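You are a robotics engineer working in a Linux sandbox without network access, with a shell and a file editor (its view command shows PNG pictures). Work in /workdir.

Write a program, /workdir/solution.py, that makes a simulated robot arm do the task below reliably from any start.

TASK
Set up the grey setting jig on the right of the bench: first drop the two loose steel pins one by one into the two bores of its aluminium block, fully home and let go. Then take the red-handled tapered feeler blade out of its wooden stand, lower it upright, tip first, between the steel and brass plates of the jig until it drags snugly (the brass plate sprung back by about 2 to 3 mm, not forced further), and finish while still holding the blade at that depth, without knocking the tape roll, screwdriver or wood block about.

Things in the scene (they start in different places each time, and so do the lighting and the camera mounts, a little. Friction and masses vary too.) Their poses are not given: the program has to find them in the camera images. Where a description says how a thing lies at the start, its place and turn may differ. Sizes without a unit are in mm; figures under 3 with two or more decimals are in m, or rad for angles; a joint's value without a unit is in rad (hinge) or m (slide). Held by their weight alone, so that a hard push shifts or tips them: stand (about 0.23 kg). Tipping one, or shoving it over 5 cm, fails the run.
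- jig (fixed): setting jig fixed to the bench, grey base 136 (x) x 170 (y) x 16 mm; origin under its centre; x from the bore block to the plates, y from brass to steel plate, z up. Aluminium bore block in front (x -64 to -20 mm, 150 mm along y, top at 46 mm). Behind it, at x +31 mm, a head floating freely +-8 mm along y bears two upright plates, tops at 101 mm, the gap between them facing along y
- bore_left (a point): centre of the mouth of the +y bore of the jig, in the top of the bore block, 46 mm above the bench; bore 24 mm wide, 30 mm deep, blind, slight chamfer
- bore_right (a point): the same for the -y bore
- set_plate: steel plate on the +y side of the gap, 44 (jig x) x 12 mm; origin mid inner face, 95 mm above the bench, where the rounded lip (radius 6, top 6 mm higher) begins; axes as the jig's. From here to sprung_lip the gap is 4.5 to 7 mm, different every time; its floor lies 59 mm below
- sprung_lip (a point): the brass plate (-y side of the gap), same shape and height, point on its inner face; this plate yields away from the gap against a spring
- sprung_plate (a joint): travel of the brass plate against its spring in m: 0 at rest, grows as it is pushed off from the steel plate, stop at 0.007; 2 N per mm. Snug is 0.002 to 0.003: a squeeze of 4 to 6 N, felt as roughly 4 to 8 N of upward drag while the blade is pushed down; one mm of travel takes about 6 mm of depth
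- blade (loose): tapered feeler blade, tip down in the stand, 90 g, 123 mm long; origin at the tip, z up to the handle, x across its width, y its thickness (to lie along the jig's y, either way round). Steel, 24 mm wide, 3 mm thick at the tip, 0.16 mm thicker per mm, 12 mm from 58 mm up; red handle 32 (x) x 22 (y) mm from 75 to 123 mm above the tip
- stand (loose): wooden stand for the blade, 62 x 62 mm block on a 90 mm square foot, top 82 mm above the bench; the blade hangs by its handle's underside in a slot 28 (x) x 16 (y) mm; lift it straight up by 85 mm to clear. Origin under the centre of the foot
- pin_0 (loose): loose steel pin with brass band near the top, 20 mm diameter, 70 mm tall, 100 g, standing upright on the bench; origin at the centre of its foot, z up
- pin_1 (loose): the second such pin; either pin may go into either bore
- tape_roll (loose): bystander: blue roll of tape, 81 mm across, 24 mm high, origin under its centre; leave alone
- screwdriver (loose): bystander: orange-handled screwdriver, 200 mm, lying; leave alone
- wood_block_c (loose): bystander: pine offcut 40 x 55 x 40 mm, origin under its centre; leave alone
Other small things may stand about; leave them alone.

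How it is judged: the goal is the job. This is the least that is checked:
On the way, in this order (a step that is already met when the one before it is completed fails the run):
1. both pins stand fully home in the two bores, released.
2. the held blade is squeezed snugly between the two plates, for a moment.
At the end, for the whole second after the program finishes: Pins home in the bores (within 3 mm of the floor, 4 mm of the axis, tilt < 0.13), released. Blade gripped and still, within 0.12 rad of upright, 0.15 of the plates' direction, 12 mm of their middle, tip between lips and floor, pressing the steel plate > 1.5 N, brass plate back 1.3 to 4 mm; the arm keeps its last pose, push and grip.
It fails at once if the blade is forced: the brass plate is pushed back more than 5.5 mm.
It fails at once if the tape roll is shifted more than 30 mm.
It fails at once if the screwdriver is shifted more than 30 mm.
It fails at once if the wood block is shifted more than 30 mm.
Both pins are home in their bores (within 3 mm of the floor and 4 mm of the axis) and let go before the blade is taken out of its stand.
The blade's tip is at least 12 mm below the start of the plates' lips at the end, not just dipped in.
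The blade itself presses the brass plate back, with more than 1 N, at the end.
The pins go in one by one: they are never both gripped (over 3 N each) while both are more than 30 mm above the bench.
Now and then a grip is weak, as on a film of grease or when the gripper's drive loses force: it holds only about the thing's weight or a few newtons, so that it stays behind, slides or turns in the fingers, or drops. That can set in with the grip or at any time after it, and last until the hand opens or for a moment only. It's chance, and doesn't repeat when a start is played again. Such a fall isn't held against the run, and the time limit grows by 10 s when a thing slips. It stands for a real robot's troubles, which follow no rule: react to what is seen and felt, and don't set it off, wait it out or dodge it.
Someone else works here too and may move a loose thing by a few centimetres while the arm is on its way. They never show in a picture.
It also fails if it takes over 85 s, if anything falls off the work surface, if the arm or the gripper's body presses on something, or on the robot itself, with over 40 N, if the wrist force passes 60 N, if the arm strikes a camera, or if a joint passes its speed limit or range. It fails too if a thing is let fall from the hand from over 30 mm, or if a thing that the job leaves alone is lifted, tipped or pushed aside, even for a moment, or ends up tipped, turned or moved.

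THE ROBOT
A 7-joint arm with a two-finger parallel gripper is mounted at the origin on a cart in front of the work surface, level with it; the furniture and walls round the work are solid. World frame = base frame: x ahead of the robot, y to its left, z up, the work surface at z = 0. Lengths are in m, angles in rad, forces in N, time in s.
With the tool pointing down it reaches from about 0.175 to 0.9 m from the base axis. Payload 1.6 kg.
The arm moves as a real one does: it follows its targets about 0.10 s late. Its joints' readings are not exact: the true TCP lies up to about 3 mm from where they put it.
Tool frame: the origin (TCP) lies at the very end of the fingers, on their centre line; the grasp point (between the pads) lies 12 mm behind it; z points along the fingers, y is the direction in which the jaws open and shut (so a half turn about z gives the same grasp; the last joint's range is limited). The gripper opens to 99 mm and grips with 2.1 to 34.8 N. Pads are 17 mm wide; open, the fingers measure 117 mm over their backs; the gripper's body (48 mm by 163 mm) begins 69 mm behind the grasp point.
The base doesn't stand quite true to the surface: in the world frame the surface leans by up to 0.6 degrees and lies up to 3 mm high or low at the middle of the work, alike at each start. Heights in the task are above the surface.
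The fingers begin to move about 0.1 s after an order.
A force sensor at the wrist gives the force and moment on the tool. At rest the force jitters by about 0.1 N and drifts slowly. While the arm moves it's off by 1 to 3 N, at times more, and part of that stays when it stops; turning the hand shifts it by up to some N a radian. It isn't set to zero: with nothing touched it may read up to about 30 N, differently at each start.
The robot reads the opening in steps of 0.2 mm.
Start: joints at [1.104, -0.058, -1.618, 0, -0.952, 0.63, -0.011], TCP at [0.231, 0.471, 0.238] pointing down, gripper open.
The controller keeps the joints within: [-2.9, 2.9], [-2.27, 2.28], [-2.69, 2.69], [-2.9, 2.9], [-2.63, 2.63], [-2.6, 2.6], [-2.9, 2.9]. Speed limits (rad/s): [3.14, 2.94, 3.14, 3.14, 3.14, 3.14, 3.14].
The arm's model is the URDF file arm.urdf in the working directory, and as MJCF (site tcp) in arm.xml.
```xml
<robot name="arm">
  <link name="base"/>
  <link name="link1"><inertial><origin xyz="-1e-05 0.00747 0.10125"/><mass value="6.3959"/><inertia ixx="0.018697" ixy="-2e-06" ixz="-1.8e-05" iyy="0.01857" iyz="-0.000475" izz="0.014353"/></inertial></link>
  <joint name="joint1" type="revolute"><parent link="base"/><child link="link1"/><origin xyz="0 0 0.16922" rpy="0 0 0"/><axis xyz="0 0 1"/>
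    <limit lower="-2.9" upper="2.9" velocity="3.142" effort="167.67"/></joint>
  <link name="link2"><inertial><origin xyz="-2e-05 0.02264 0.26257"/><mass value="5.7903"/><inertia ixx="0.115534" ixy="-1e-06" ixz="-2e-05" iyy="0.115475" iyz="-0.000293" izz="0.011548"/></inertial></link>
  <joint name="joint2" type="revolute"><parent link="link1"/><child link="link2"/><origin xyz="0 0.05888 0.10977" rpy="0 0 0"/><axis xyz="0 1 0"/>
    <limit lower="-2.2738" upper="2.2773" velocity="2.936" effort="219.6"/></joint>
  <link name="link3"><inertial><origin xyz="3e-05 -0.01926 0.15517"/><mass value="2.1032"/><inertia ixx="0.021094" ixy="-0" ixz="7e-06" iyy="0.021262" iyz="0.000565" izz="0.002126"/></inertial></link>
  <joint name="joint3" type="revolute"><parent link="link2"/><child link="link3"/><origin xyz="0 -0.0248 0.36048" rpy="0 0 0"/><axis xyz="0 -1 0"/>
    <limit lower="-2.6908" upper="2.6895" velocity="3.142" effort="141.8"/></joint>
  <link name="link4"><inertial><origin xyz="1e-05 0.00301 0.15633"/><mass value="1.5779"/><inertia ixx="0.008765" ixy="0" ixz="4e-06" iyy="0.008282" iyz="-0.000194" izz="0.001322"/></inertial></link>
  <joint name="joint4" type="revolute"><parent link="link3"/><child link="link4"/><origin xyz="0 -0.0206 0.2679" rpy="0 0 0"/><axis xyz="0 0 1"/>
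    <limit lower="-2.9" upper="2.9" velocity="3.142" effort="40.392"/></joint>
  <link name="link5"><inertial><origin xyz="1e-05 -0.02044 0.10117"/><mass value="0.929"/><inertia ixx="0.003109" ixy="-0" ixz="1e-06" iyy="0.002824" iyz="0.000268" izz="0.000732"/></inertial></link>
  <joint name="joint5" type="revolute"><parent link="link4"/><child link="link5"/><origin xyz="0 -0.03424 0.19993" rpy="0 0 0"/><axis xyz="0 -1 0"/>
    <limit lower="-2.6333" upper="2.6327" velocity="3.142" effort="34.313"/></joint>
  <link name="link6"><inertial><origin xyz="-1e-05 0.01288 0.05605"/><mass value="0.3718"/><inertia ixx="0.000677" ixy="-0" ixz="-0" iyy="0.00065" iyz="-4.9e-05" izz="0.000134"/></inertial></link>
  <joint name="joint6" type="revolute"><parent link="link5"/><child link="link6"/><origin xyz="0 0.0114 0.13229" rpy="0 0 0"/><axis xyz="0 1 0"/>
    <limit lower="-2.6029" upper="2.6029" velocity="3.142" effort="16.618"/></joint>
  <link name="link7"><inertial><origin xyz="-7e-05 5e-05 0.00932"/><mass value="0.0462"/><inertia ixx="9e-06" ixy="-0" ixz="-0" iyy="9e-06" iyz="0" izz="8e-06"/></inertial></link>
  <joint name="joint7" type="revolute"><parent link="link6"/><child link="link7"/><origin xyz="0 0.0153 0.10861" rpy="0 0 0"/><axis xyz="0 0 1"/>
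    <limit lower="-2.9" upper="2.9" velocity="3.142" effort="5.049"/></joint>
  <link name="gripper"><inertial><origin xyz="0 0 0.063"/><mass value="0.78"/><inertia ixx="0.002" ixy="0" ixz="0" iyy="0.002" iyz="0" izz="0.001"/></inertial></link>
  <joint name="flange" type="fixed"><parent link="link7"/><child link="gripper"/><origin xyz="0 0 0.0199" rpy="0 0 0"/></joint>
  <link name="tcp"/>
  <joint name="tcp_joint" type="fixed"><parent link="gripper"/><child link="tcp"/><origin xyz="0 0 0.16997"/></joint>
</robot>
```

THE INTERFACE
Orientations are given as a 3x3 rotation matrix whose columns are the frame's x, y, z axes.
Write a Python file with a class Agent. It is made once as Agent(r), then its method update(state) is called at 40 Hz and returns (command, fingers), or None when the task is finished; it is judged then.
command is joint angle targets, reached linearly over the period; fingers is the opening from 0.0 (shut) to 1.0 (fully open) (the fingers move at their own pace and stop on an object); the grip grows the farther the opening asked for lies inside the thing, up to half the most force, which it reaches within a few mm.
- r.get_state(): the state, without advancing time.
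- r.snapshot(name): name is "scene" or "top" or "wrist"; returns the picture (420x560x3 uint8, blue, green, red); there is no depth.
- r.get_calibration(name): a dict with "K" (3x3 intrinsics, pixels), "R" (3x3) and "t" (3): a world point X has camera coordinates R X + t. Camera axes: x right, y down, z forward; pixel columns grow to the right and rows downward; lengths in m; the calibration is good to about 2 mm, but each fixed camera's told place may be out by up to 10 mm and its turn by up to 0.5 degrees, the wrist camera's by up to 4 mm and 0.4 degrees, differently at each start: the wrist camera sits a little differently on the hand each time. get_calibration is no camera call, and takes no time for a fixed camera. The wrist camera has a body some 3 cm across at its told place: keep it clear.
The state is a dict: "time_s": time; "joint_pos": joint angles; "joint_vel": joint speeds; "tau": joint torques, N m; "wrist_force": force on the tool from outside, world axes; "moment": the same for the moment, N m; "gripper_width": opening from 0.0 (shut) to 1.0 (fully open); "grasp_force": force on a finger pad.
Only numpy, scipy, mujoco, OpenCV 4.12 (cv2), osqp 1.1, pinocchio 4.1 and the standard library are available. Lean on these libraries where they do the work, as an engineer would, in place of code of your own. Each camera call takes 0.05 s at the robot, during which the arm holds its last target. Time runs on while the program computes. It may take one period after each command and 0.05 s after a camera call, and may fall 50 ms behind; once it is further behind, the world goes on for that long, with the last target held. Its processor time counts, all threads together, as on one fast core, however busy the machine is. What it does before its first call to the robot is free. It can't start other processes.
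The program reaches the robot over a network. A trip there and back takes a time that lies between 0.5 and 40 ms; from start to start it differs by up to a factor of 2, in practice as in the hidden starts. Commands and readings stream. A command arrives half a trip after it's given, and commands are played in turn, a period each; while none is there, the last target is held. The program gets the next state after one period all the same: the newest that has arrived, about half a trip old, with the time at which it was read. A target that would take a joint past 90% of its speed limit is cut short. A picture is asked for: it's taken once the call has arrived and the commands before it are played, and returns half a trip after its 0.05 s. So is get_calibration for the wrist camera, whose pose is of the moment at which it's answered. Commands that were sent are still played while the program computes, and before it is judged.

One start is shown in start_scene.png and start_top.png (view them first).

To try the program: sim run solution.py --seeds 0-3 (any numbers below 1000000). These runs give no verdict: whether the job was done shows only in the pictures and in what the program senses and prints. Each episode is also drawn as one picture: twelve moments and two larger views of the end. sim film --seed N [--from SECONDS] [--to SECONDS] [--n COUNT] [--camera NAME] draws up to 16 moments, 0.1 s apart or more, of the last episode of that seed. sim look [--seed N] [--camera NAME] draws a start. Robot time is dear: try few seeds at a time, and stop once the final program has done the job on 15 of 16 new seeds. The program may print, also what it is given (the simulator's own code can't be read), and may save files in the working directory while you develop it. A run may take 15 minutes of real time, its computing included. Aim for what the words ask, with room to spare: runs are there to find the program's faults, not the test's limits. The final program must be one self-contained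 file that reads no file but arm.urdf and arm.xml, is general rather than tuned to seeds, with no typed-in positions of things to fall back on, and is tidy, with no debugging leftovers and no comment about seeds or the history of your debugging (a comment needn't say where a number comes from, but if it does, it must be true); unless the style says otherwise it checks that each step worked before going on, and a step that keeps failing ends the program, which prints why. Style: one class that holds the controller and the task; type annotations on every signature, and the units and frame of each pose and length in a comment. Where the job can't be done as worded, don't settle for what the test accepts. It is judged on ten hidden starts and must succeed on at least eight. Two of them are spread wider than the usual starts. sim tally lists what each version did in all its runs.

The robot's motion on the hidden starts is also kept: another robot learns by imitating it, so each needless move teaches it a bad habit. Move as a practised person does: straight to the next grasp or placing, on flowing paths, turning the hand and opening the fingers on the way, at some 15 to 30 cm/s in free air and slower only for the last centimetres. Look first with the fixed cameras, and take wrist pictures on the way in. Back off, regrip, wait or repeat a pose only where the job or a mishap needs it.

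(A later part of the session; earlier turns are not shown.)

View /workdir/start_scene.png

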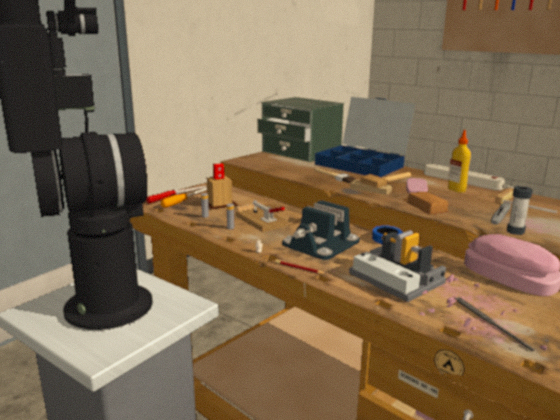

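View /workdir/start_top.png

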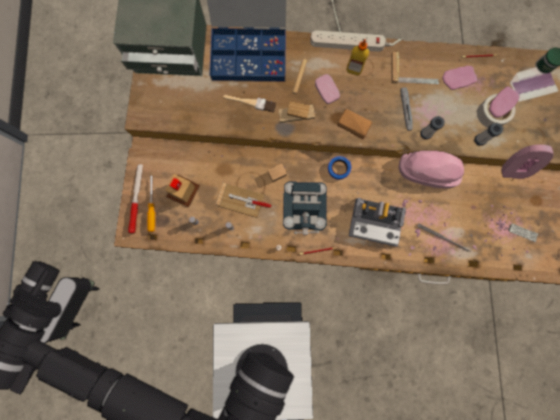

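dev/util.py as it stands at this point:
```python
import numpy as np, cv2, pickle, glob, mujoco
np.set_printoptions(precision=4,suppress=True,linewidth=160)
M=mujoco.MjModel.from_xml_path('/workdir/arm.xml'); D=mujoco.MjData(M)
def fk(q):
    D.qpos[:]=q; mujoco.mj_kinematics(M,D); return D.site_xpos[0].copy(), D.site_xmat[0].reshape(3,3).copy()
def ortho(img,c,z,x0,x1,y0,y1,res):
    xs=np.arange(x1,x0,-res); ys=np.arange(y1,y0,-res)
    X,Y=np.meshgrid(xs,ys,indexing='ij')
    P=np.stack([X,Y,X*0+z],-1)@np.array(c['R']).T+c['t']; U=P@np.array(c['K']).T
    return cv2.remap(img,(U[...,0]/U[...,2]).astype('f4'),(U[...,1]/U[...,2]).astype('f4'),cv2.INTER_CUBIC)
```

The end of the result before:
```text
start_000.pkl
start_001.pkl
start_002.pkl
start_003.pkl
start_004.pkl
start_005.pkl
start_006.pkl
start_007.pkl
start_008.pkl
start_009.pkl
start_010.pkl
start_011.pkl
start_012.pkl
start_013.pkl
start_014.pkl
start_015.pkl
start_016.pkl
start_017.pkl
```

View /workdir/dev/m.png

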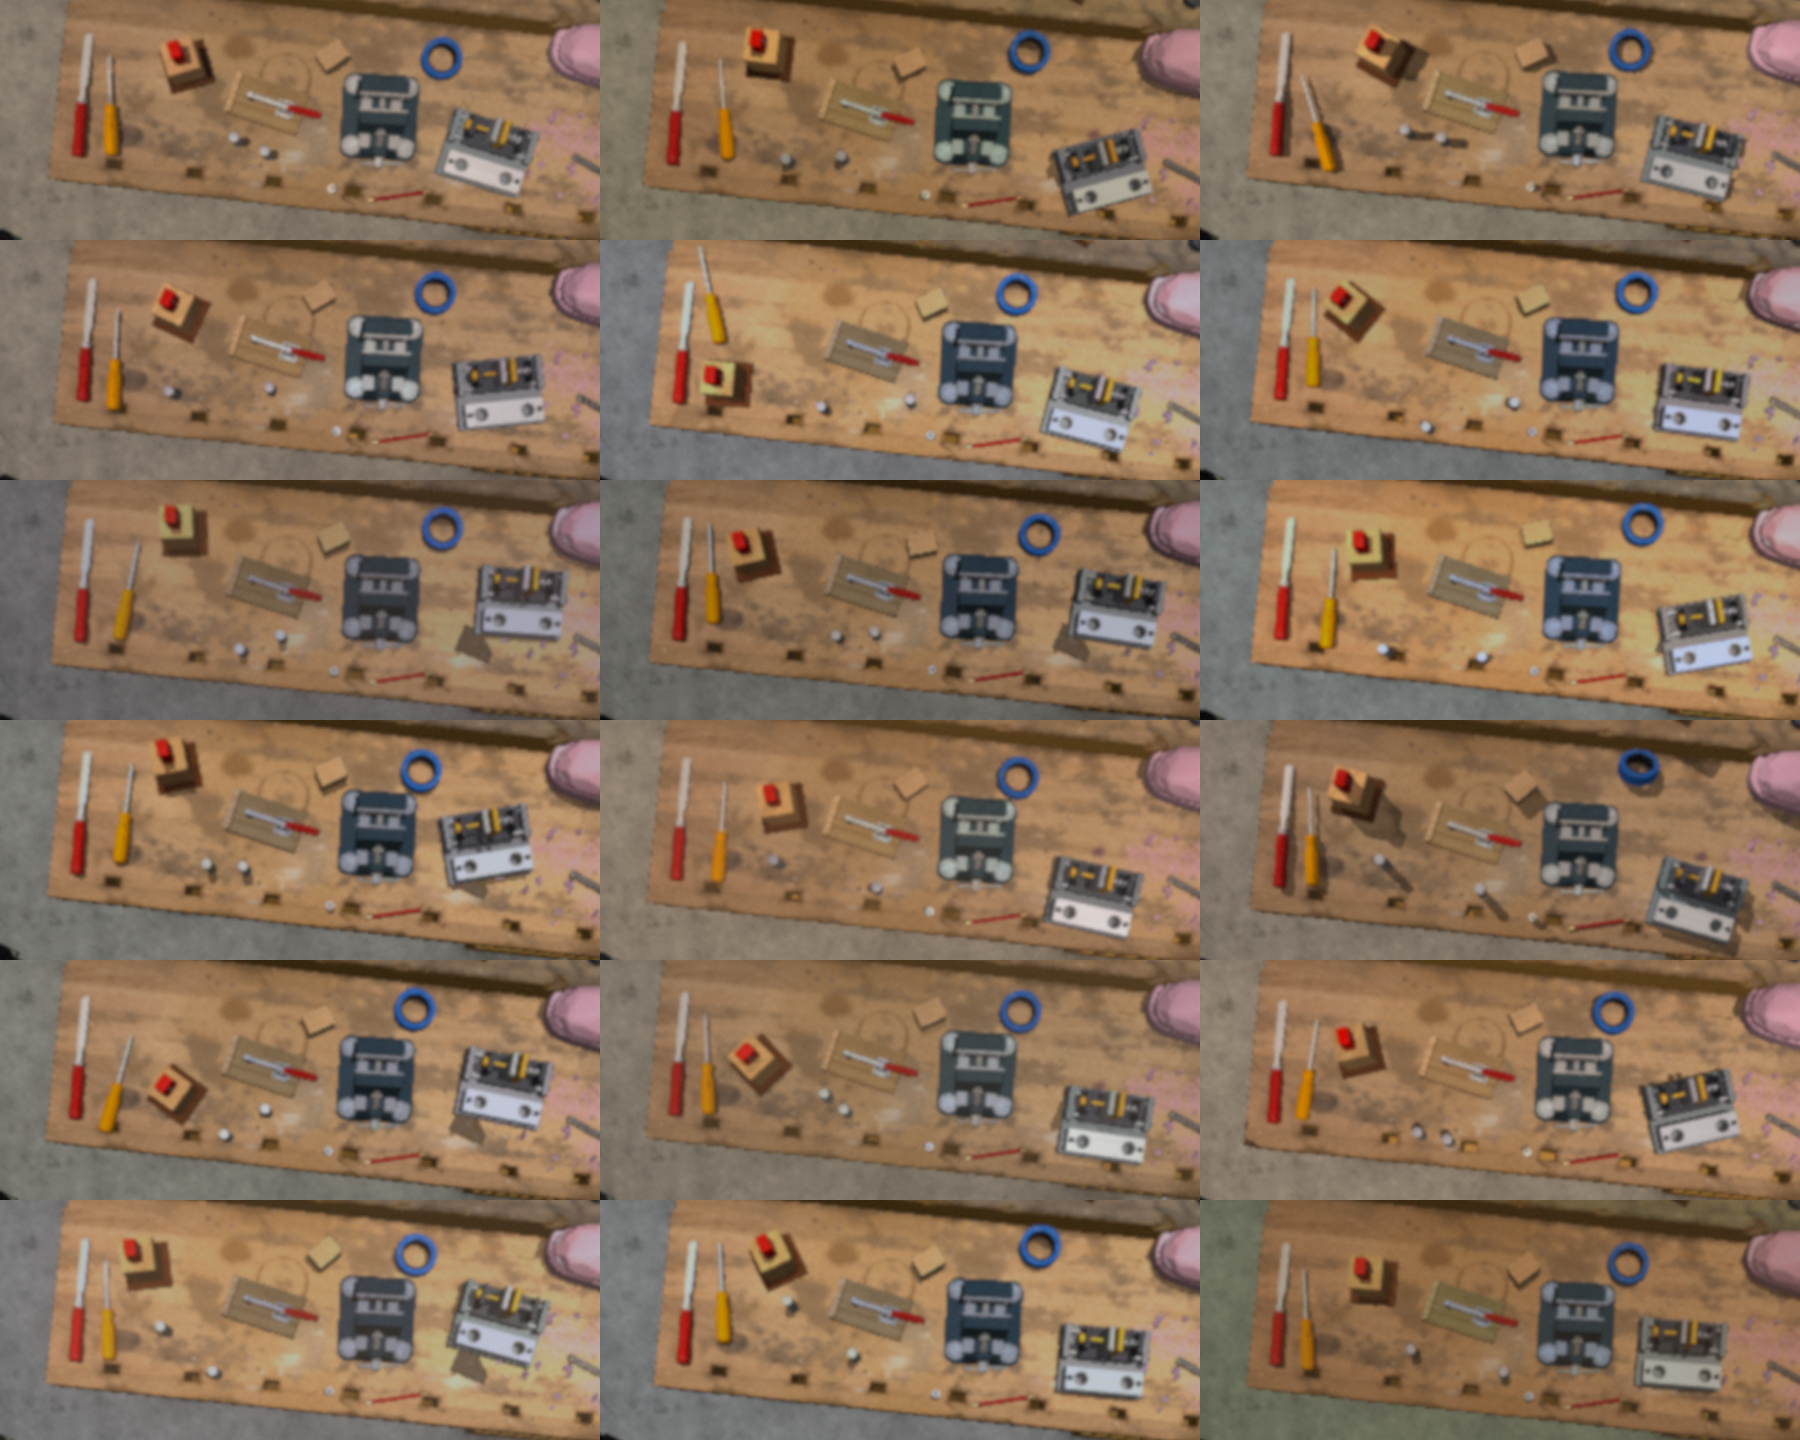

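```bash
cd /workdir; cat > dev/explore.py <<'E'
import numpy as np, pickle, mujoco, time
from scipy.spatial.transform import Rotation as Rot
class Agent:
    def __init__(s,r):
        s.r=r; s.m=mujoco.MjModel.from_xml_path('arm.xml'); s.d=mujoco.MjData(s.m); s.g=None; s.log=[]; s.pics=[]; s.f=1.0
    def fk(s,q):
        s.d.qpos[:]=q; mujoco.mj_kinematics(s.m,s.d); mujoco.mj_comPos(s.m,s.d); return s.d.site_xpos[0].copy(), s.d.site_xmat[0].reshape(3,3).copy()
    def ik(s,p):
        R=Rot.from_euler('ZY',[p[3],np.pi+p[4]]).as_matrix(); q=s.q.copy(); J=np.zeros((6,7))
        for i in range(3):
            x,Rq=s.fk(q); mujoco.mj_jacSite(s.m,s.d,J[:3],J[3:],0)
            e=np.r_[p[:3]-x,Rot.from_matrix(R@Rq.T).as_rotvec()]
            q+=J.T@np.linalg.solve(J@J.T+1e-6*np.eye(6),e)
        s.q=q
    def go(s,p,T,shots=(),tag=''):
        p=np.array(p,float); a=s.p.copy(); n=int(T*40)
        for i in range(1,n+1):
            u=i/n; s.p=a+(p-a)*u**3*(10-15*u+6*u*u); yield
            if i in shots: s.shot('mv')
        if tag:
            for i in range(12): yield
            s.shot(tag)
    def shot(s,tag):
        t0=s.r.get_state(); im=s.r.snapshot('wrist'); t1=s.r.get_state(); c=s.r.get_calibration('wrist'); t2=s.r.get_state()
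        s.pics.append(dict(tag=tag,im=im,s=(t0,t1,t2),c=c)); print(tag,s.st['time_s'],t0['time_s'],t1['time_s'],t2['time_s'])
    def task(s):
        s.shot('start')
        yield from s.go([.42,.2,.2,.5,0],2,(40,60),'pins')
        yield from s.go([.45,.07,.11,0,0],1.5,(),'pins')
        s.f=.45
        yield from s.go([.46,.12,.09,.6,0],1.2,(),'pins')
        yield from s.go([.46,.12,.2,.3,0],1,(),'pins')
        yield from s.go([.64,.22,.2,.3,0],1.3,(),'stand')
        yield from s.go([.64,.22,.15,.3,0],.7,(),'stand')
        yield from s.go([.6,.15,.22,.3,0],.7)
        s.f=.2
        yield from s.go([.45,-.35,.22,-.3,0],2.5,(),'jig')
        yield from s.go([.43,-.35,.11,-.3,0],1.2,(15,25,35),'jig')
        s.f=0
        yield from s.go([.44,-.31,.11,-.3,0],.8,(),'jig')
        s.f=1
        yield from s.go([.40,-.25,.15,-.3,0],1,(),'jig')
        yield from s.go([.36,-.45,.15,-.3,0],1.5,(20,30,40),'jig')
        yield from s.go([.45,-.38,.16,.8,0],1.5,(),'jig')
        yield from s.go([.45,-.33,.16,-1.5,0],2.2,(),'jig')
        yield from s.go([.50,-.37,.18,-.3,0],1.5,(),'jig')
        yield from s.go([.50,-.37,.14,-.3,0],3,(),'jig')
    def update(s,st):
        s.st=st
        if s.g is None:
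            s.q=np.array(st['joint_pos']); x,R=s.fk(s.q); s.p=np.r_[x,np.arctan2(-R[0,1],R[1,1]),0]; s.g=s.task()
        try: next(s.g)
        except StopIteration:
            pickle.dump((s.log,s.pics),open('/workdir/dev/data/explore0.pkl','wb')); return None
        s.ik(s.p); s.log.append((st,s.p.copy(),s.q.copy()))
        return s.q,s.f
E
sim run dev/explore.py --seeds 0
python3 - <<'E'
import sys; sys.path.insert(0,'dev')
from util import *
log,pics=pickle.load(open('dev/data/explore0.pkl','rb'))
out=[p['im'] for p in pics if p['tag']!='mv']
cv2.imwrite('dev/m.png',np.vstack([np.hstack(out[i:i+3]) for i in range(1,16,3)]))
E
```

View /workdir/dev/m.png

```text
seed 0: ran (31.44 s)
  peaks (forces smoothed over 0.04 s; joint_speed as a share of its limit): {'wrist_N': 1.98, 'joint_speed': 0.64}
  printed:
    start 0.0 0.0 0.0583 0.075
    mv 1.075 1.075 1.1417 1.1583
    mv 1.6583 1.6583 1.7333 1.75
    pins 2.55 2.55 2.6167 2.6333
    pins 4.4333 4.4333 4.5 4.5167
    pins 6.0167 6.0167 6.0833 6.1
    pins 7.4 7.4 7.4667 7.4917
    stand 9.0917 9.0917 9.1583 9.175
    stand 10.175 10.175 10.2417 10.2583
    jig 13.7583 13.7583 13.825 13.8417
    mv 14.2167 14.2167 14.2833 14.3
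    mv 14.55 14.55 14.625 14.6417
    mv 14.8917 14.8917 14.9583 14.975
    jig 15.6 15.6 15.6667 15.6833
    jig 16.7833 16.7833 16.85 16.8667
    jig 18.1667 18.1667 18.2333 18.25
    mv 18.75 18.75 18.825 18.8417
    mv 19.0917 19.0917 19.1583 19.175
    mv 19.425 19.425 19.4917 19.5083
    jig 20.3083 20.3083 20.375 20.3917
    jig 22.1917 22.1917 22.2583 22.2833
    jig 24.7833 24.7833 24.85 24.8667
    jig 26.6667 26.6667 26.7333 26.75
    jig 30.05 30.05 30.1167 30.1333
seed 0 drawn, picture: /workdir/pics/film_19_0.png
1 run
```

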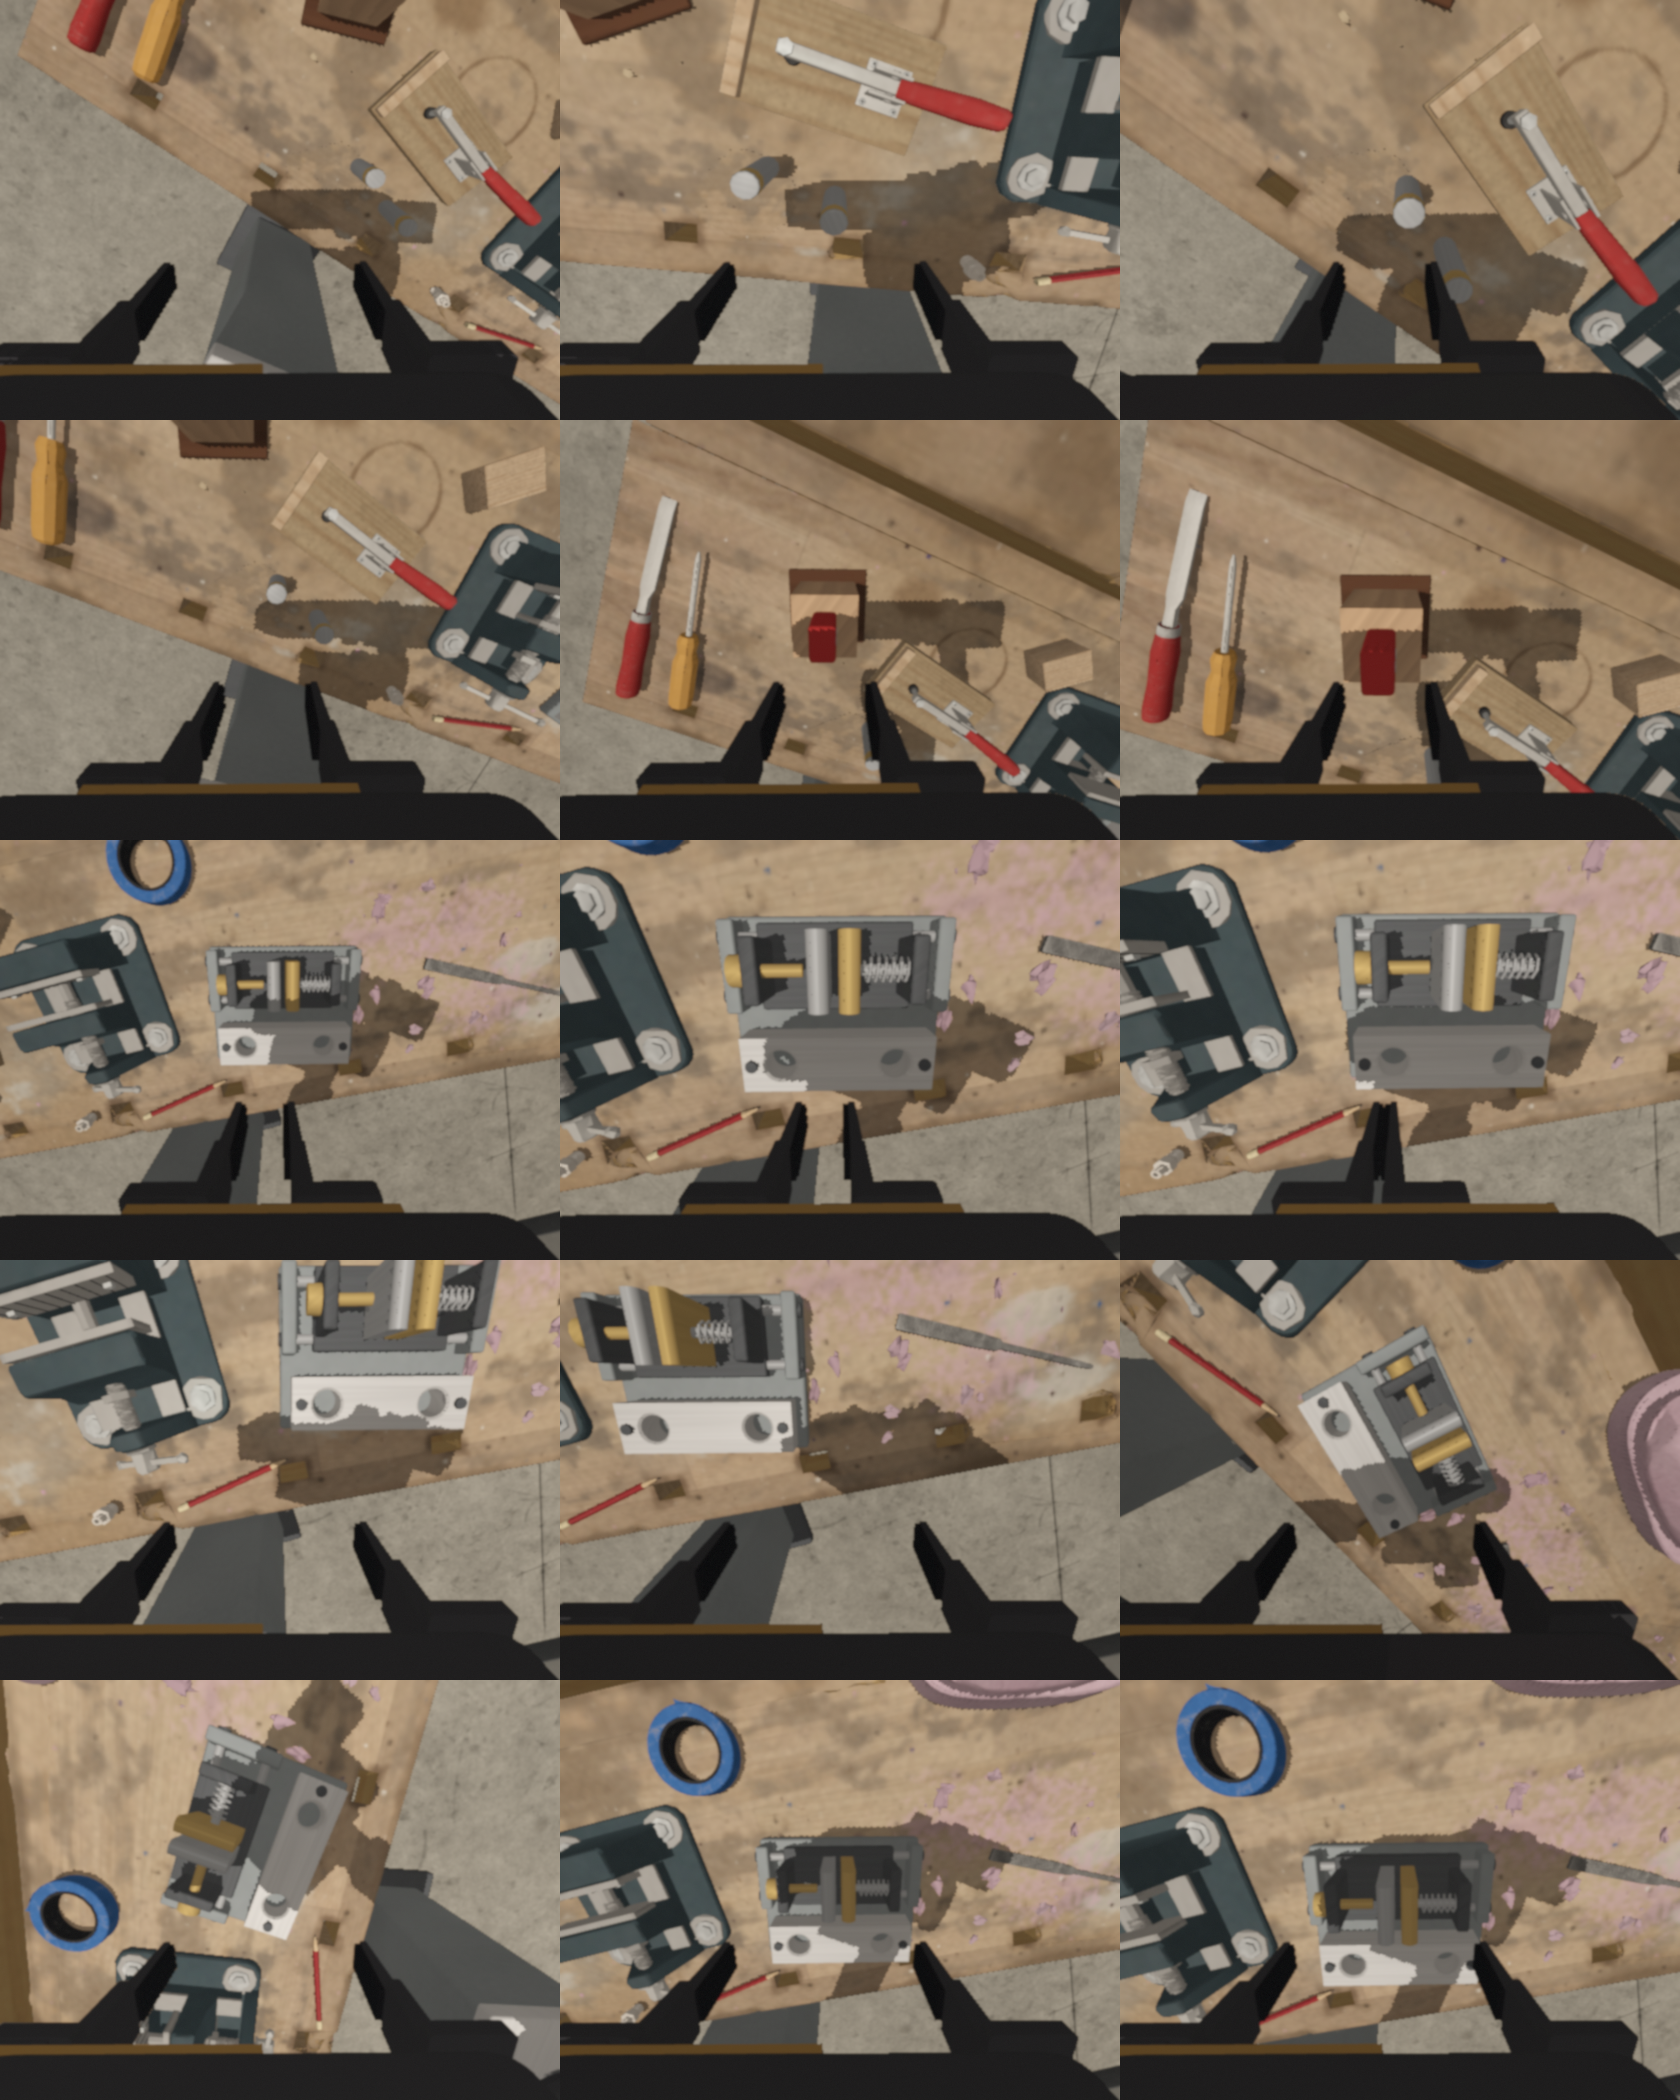

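```bash
cd /workdir; python3 - <<'E'
import sys; sys.path.insert(0,'dev')
from util import *
log,pics=pickle.load(open('dev/data/explore0.pkl','rb'))
o=[p['im'] for p in pics if p['tag']!='mv']
def z(i,x,y,w=200,h=150,f=4): return cv2.resize(o[i][y:y+h,x:x+w],(800,600),interpolation=cv2.INTER_CUBIC)
mv=[p['im'] for p in pics if p['tag']=='mv']; o+=mv
cv2.imwrite('dev/m.png',np.vstack([np.hstack([z(3,190,160)*1,z(6,170,140)]),np.hstack([z(8,140,60,268,201),z(15,160,150,228,171)]),np.hstack([z(16,0,0,560,420),z(22,0,0,400,300)])]))
for i in range(0,len(log),12):
    st,p,q=log[i]; x,R=fk(st['joint_pos']); print('%.2f'%st['time_s'],p[:4],np.round((x-p[:3])*1000,1),np.round(st['wrist_force'],2),np.round(st['moment'],3),round(st['gripper_width'],3),round(st['grasp_force'],1))
E
```

View /workdir/dev/m.png

```text
0.00 [0.2309 0.4711 0.238  1.115 ] [-0.  0.  0.] [  3.6    6.99 -11.72] [ 0.315 -0.04   0.071] 0.999 0.0
0.38 [0.2372 0.4621 0.2368 1.0946] [-4.9  7.1  0.9] [  2.98   7.78 -10.88] [ 0.337 -0.026  0.073] 0.999 0.0
0.68 [0.2649 0.4223 0.2312 1.0043] [-14.9  21.3   2.8] [  2.55   7.68 -11.17] [ 0.344 -0.041  0.075] 0.999 0.0
0.97 [0.3122 0.3545 0.2217 0.8506] [-22.2  31.7   4.8] [  3.67   6.19 -12.32] [ 0.338 -0.101  0.082] 0.999 0.0
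1.36 [0.364  0.2803 0.2113 0.6821] [-22.2  32.8   5.2] [  6.42   8.42 -12.81] [ 0.344 -0.164  0.083] 0.999 0.0
1.66 [0.4028 0.2246 0.2035 0.5558] [-15.3  20.8   3.6] [  8.46   4.7  -10.92] [ 0.268 -0.247  0.09 ] 0.999 0.0
2.05 [0.4189 0.2016 0.2002 0.5036] [-5.   6.5  0.6] [  9.37   4.38 -11.74] [ 0.242 -0.274  0.084] 0.999 0.0
2.35 [0.42 0.2  0.2  0.5 ] [-0.2  0.1 -0.2] [  8.32   4.48 -11.58] [ 0.277 -0.266  0.089] 0.999 0.0
2.73 [0.4202 0.1993 0.1995 0.4975] [-0.3  0.8  0.4] [  8.25   4.63 -11.89] [ 0.27  -0.262  0.086] 0.999 0.0
3.03 [0.4243 0.1816 0.1872 0.4291] [-2.1 11.5  8.3] [  8.89   3.94 -10.6 ] [ 0.281 -0.27   0.092] 0.999 0.0
3.33 [0.4341 0.1391 0.1578 0.2656] [-4.6 20.3 14.3] [  9.76   2.81 -12.24] [ 0.24  -0.312  0.092] 0.999 0.0
3.63 [0.4444 0.0942 0.1267 0.0929] [-4.4 17.6 12.7] [  9.24   1.62 -13.42] [ 0.169 -0.368  0.092] 0.999 0.0
3.93 [0.4496 0.0717 0.1112 0.0066] [-1.8  6.   4.2] [ 10.19   0.92 -12.7 ] [ 0.121 -0.402  0.094] 0.999 0.0
4.23 [0.45 0.07 0.11 0.  ] [0.1 0.2 0.2] [ 10.82   0.52 -11.73] [ 0.133 -0.398  0.098] 0.999 0.0
4.62 [0.4501 0.0705 0.1098 0.0058] [-0.1 -0.3  0.3] [ 10.65   0.39 -11.83] [ 0.128 -0.405  0.103] 0.999 0.0
4.92 [0.4524 0.0821 0.1052 0.145 ] [-1.7 -7.6  2.7] [ 10.81   0.85 -11.42] [ 0.128 -0.38   0.098] 0.471 0.0
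5.22 [0.4569 0.1045 0.0962 0.4138] [ -2.4 -10.5   3.7] [ 10.55   1.86 -11.6 ] [ 0.21  -0.329  0.092] 0.45 0.0
5.52 [0.4598 0.1188 0.0905 0.5852] [-1.4 -4.8  1. ] [  7.57   4.03 -10.9 ] [ 0.277 -0.265  0.087] 0.45 0.0
5.82 [0.46 0.12 0.09 0.6 ] [-0.3 -0.3 -0.3] [  7.99   5.03 -11.64] [ 0.273 -0.233  0.091] 0.45 0.0
6.20 [0.46   0.12   0.0918 0.5952] [-0.  -0.1 -1.8] [  7.79   5.06 -11.69] [ 0.283 -0.234  0.086] 0.45 0.0
6.50 [0.46   0.12   0.1298 0.4916] [ -0.6  -0.2 -23.3] [  6.89   4.46 -12.78] [ 0.275 -0.251  0.089] 0.45 0.0
6.80 [0.46   0.12   0.1855 0.3395] [  0.9   0.2 -20.9] [  8.74   3.12 -11.83] [ 0.234 -0.291  0.091] 0.45 0.0
7.10 [0.46 0.12 0.2  0.3 ] [1.2 0.3 0.2] [  9.72   3.33 -10.93] [ 0.219 -0.324  0.097] 0.45 0.0
7.40 [0.46 0.12 0.2  0.3 ] [ 0.   0.  -0.1] [  9.67   2.97 -11.69] [ 0.213 -0.328  0.098] 0.45 0.0
7.79 [0.4786 0.1304 0.2    0.3   ] [-14.7  -7.9   0.1] [  9.12   3.12 -11.66] [ 0.199 -0.294  0.092] 0.45 0.0
8.09 [0.5435 0.1664 0.2    0.3   ] [-32.9 -18.2   0.6] [  8.82   3.23 -11.13] [ 0.2   -0.3    0.093] 0.45 0.0
8.39 [0.6133 0.2052 0.2    0.3   ] [-27.6 -15.2  -1.5] [  9.9    2.65 -10.62] [ 0.23  -0.349  0.094] 0.45 0.0
8.69 [0.6397 0.2198 0.2    0.3   ] [-5.2 -2.7 -3.5] [  9.9    3.01 -11.93] [ 0.231 -0.367  0.094] 0.45 0.0
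8.99 [0.64 0.22 0.2  0.3 ] [-0.3 -0.   0.7] [  9.4    2.63 -11.21] [ 0.215 -0.326  0.097] 0.45 0.0
9.38 [0.64   0.22   0.1904 0.3   ] [0.1 0.1 9.4] [  9.57   2.95 -11.23] [ 0.21  -0.322  0.088] 0.45 0.0
9.68 [0.64   0.22   0.1552 0.3   ] [-0.4 -0.1 13.6] [ 10.24   2.31 -11.  ] [ 0.211 -0.32   0.093] 0.45 0.0
9.97 [0.64 0.22 0.15 0.3 ] [-0.5 -0.1 -1. ] [  9.25   3.07 -11.67] [ 0.213 -0.342  0.097] 0.45 0.0
10.36 [0.6383 0.217  0.153  0.3   ] [ 1.7  3.1 -2.8] [  9.64   2.78 -11.77] [ 0.211 -0.328  0.091] 0.45 0.0
10.66 [0.6122 0.1714 0.1986 0.3   ] [ 13.4  24.4 -26.2] [ 10.75   2.1  -11.52] [ 0.24  -0.343  0.098] 0.45 0.0
10.96 [0.6  0.15 0.22 0.3 ] [2.6 2.4 2.2] [ 10.04   2.32 -11.19] [ 0.178 -0.294  0.1  ] 0.45 0.0
11.26 [0.5973 0.141  0.22   0.2893] [ 1.5  7.2 -2.6] [  9.34   2.82 -11.79] [ 0.234 -0.331  0.099] 0.214 0.0
11.56 [0.5845 0.0982 0.22   0.2379] [ 6.9 23.6 -0.6] [  9.25   2.8  -11.44] [ 0.234 -0.349  0.095] 0.2 0.0
11.86 [0.5599 0.0165 0.22   0.1398] [11.8 39.6  0.2] [  8.84   1.24 -11.03] [ 0.208 -0.367  0.096] 0.2 0.0
12.16 [ 0.5278 -0.0906  0.22    0.0112] [14.3 48.5  0.8] [ 10.97   1.44 -13.01] [ 0.159 -0.385  0.097] 0.2 0.0
12.46 [ 0.495  -0.1998  0.22   -0.1198] [13.5 46.4  1.1] [  9.52   0.95 -10.51] [ 0.095 -0.41   0.095] 0.2 0.0
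12.76 [ 0.4689 -0.2871  0.22   -0.2246] [ 8.9 34.5  0.6] [ 10.13  -1.57 -11.26] [ 0.041 -0.427  0.104] 0.2 0.0
13.06 [ 0.454  -0.3367  0.22   -0.284 ] [ 3.4 16.7 -0. ] [ 10.89  -2.11 -11.37] [ 0.002 -0.434  0.1  ] 0.2 0.0
13.36 [ 0.45   -0.3499  0.22   -0.2998] [ 0.5  2.7 -0.1] [ 11.26  -2.37 -11.89] [-0.003 -0.44   0.101] 0.2 0.0
13.66 [ 0.45 -0.35  0.22 -0.3 ] [0.1 0.5 0.1] [ 11.11  -2.18 -11.68] [ 0.023 -0.436  0.099] 0.2 0.0
14.04 [ 0.449  -0.35    0.2146 -0.3   ] [ 1.1 -0.   5.3] [ 10.87  -1.78 -11.45] [ 0.022 -0.432  0.098] 0.2 0.0
14.43 [ 0.4423 -0.35    0.1778 -0.3   ] [ 3.3  0.  18.2] [ 10.99  -2.21 -11.29] [ 0.006 -0.454  0.105] 0.2 0.0
14.82 [ 0.4336 -0.35    0.1298 -0.3   ] [ 4.9 -1.1 20.4] [ 11.06  -2.13 -10.12] [-0.009 -0.473  0.102] 0.2 0.0
15.20 [ 0.43   -0.35    0.1102 -0.3   ] [ 1.5 -0.5  5.2] [ 11.18  -2.59 -11.75] [ 0.005 -0.448  0.102] 0.2 0.0
15.50 [ 0.43 -0.35  0.11 -0.3 ] [-0.1  0.1 -0.2] [ 11.17  -2.39 -11.8 ] [ 0.009 -0.443  0.102] 0.2 0.0
15.88 [ 0.4314 -0.3444  0.11   -0.3   ] [-1.2 -5.5  0.1] [ 11.24  -2.51 -11.79] [-0.005 -0.434  0.103] 0.077 0.0
16.18 [ 0.4377 -0.319   0.11   -0.3   ] [ -2.9 -11.7   0.1] [ 10.89  -2.64 -11.38] [ 0.009 -0.438  0.102] 0.005 0.0
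16.48 [ 0.44 -0.31  0.11 -0.3 ] [ 0.1 -0.7  0.5] [ 11.4   -2.11 -11.92] [ 0.026 -0.451  0.102] 0.005 0.0
16.78 [ 0.44 -0.31  0.11 -0.3 ] [0.2 0.1 0.1] [ 11.02  -2.29 -11.73] [ 0.01  -0.45   0.099] 0.005 0.0
17.17 [ 0.4321 -0.2981  0.1179 -0.3   ] [ 5.1 -8.7 -6.9] [ 11.19  -2.42 -11.44] [-0.015 -0.457  0.103] 0.386 0.0
17.47 [ 0.411  -0.2665  0.139  -0.3   ] [  9.1 -14.2  -9.3] [ 11.62  -2.28 -12.32] [ 0.006 -0.446  0.099] 0.99 0.0
17.77 [ 0.4002 -0.2502  0.1498 -0.3   ] [ 2.9 -3.9 -0.7] [ 10.5   -1.95 -11.81] [ 0.033 -0.423  0.101] 0.999 0.0
18.07 [ 0.4  -0.25  0.15 -0.3 ] [ 0.  -0.1 -0.5] [ 11.07  -1.9  -11.53] [ 0.012 -0.45   0.102] 0.999 0.0
18.45 [ 0.3989 -0.2553  0.15   -0.3   ] [ 0.9  5.1 -0.5] [ 10.98  -2.07 -11.73] [ 0.031 -0.451  0.097] 0.999 0.0
18.75 [ 0.3906 -0.297   0.15   -0.3   ] [ 4.7 23.6  0.4] [ 11.3   -2.14 -10.92] [ 0.043 -0.451  0.106] 0.999 0.0
19.23 [ 0.3763 -0.3686  0.15   -0.3   ] [ 4.1 18.9 -0.4] [ 10.42  -3.27 -10.94] [-0.081 -0.45   0.098] 0.999 0.0
19.61 [ 0.3641 -0.4293  0.15   -0.3   ] [ 3.2 19.3 -1.5] [ 11.42  -0.75 -12.98] [ 0.073 -0.454  0.1  ] 0.999 0.0
19.91 [ 0.36   -0.4498  0.15   -0.3   ] [ 0.9  3.9 -0.3] [ 10.76  -2.95 -11.83] [-0.013 -0.442  0.1  ] 0.999 0.0
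20.21 [ 0.36 -0.45  0.15 -0.3 ] [-0.1  0.3  0. ] [ 10.98  -2.01 -11.65] [ 0.01  -0.441  0.098] 0.999 0.0
20.59 [ 0.3624 -0.4481  0.1503 -0.2707] [-2.3 -1.8  0.2] [ 11.4   -2.32 -11.82] [ 0.007 -0.444  0.1  ] 0.999 0.0
20.89 [ 0.3812 -0.4335  0.1524 -0.0413] [-10.9  -8.7  -1.1] [ 11.22  -2.12 -12.01] [ 0.051 -0.412  0.097] 0.999 0.0
21.19 [ 0.4134 -0.4085  0.1559  0.3524] [-14.9 -12.1  -1.4] [ 10.73   1.61 -10.81] [ 0.173 -0.361  0.099] 0.999 0.0
21.49 [ 0.4407 -0.3872  0.159   0.6861] [-10.4  -8.2  -1. ] [  7.29   4.75 -12.13] [ 0.271 -0.257  0.091] 0.999 0.0
21.79 [ 0.4499 -0.3801  0.16    0.7987] [-1.8 -1.5 -0.1] [  6.6    6.7  -11.38] [ 0.306 -0.184  0.086] 0.999 0.0
22.09 [ 0.45 -0.38  0.16  0.8 ] [-0.1 -0.1  0. ] [  6.19   6.1  -11.51] [ 0.306 -0.165  0.082] 0.999 0.0
22.48 [ 0.45   -0.3795  0.16    0.779 ] [-0.1 -0.5  0. ] [  6.06   5.84 -11.45] [ 0.296 -0.16   0.085] 0.999 0.0
22.78 [ 0.45   -0.3754  0.16    0.5886] [ 0.5 -2.8  0.1] [  6.77   5.23 -12.25] [ 0.287 -0.202  0.085] 0.999 0.0
23.08 [ 0.45   -0.3662  0.16    0.167 ] [ 0.5 -5.   0.1] [  8.07   3.66 -11.1 ] [ 0.224 -0.302  0.092] 0.999 0.0
23.38 [ 0.45   -0.3539  0.16   -0.399 ] [ 0.5 -6.   0.2] [ 10.95  -1.04 -11.39] [ 0.068 -0.418  0.096] 0.999 0.0
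23.68 [ 0.45   -0.3419  0.16   -0.951 ] [ 0.6 -5.4  0.3] [  7.64  -5.98 -11.64] [-0.143 -0.437  0.095] 0.999 0.0
23.98 [ 0.45   -0.3335  0.16   -1.337 ] [ 0.6 -3.5  0.4] [  7.81  -9.71 -11.16] [-0.314 -0.38   0.094] 0.999 0.0
24.28 [ 0.45   -0.3302  0.16   -1.4898] [ 0.6 -1.2  0.4] [  5.95 -10.12 -11.42] [-0.373 -0.302  0.084] 0.999 0.0
24.58 [ 0.45 -0.33  0.16 -1.5 ] [ 0.3 -0.1  0.1] [  5.03 -10.59 -11.57] [-0.39  -0.274  0.096] 0.999 0.0
24.97 [ 0.4503 -0.3302  0.1601 -1.4939] [-0.2  0.2 -0.1] [  4.84 -10.4  -11.55] [-0.392 -0.276  0.092] 0.999 0.0
25.27 [ 0.4571 -0.3357  0.1628 -1.3299] [-4.8  4.  -1.6] [  5.51 -11.25 -11.7 ] [-0.373 -0.295  0.095] 0.999 0.0
25.57 [ 0.4734 -0.3488  0.1694 -0.9375] [-8.1  7.3 -3.1] [  8.45  -9.21 -12.53] [-0.283 -0.383  0.105] 0.999 0.0
25.87 [ 0.4907 -0.3626  0.1763 -0.523 ] [-6.9  6.7 -3.1] [ 10.82  -6.15 -11.77] [-0.142 -0.447  0.104] 0.999 0.0
26.17 [ 0.4993 -0.3695  0.1797 -0.3159] [-2.2  3.  -1.5] [ 11.17  -3.15 -12.41] [-0.019 -0.454  0.1  ] 0.999 0.0
26.47 [ 0.5  -0.37  0.18 -0.3 ] [ 0.1  0.7 -0.3] [ 11.17  -2.26 -11.69] [ 0.008 -0.445  0.108] 0.999 0.0
26.85 [ 0.5  -0.37  0.18 -0.3 ] [-0.   0.1 -0. ] [ 10.69  -2.13 -11.71] [ 0.017 -0.434  0.101] 0.999 0.0
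27.15 [ 0.5    -0.37    0.1791 -0.3   ] [0.1 0.  0.9] [ 11.02  -2.3  -11.72] [ 0.012 -0.44   0.101] 0.999 0.0
27.45 [ 0.5    -0.37    0.1762 -0.3   ] [ 0.2 -0.1  2.1] [ 11.03  -2.26 -11.43] [ 0.012 -0.437  0.103] 0.999 0.0
27.75 [ 0.5    -0.37    0.1711 -0.3   ] [0.  0.  2.5] [ 10.88  -2.28 -11.45] [ 0.007 -0.436  0.101] 0.999 0.0
28.05 [ 0.5    -0.37    0.1643 -0.3   ] [-0.   0.   3.1] [ 10.99  -2.23 -11.15] [ 0.011 -0.441  0.099] 0.999 0.0
28.35 [ 0.5    -0.37    0.1569 -0.3   ] [-0.  -0.   3.2] [ 10.91  -2.1  -11.74] [ 0.015 -0.444  0.095] 0.999 0.0
28.65 [ 0.5    -0.37    0.1499 -0.3   ] [-0.  -0.   2.9] [ 11.39  -2.35 -11.56] [ 0.017 -0.455  0.099] 0.999 0.0
28.95 [ 0.5    -0.37    0.1445 -0.3   ] [-0.   0.   2.1] [ 11.12  -1.9  -11.53] [ 0.005 -0.438  0.094] 0.999 0.0
29.25 [ 0.5    -0.37    0.1412 -0.3   ] [-0.  -0.   1.2] [ 10.73  -2.14 -11.64] [ 0.008 -0.437  0.1  ] 0.999 0.0
29.55 [ 0.5    -0.37    0.1401 -0.3   ] [ 0.  -0.   0.3] [ 11.03  -2.1  -11.85] [ 0.02  -0.442  0.096] 0.999 0.0
29.85 [ 0.5  -0.37  0.14 -0.3 ] [ 0. -0.  0.] [ 11.23  -2.02 -11.79] [ 0.012 -0.441  0.099] 0.999 0.0
```

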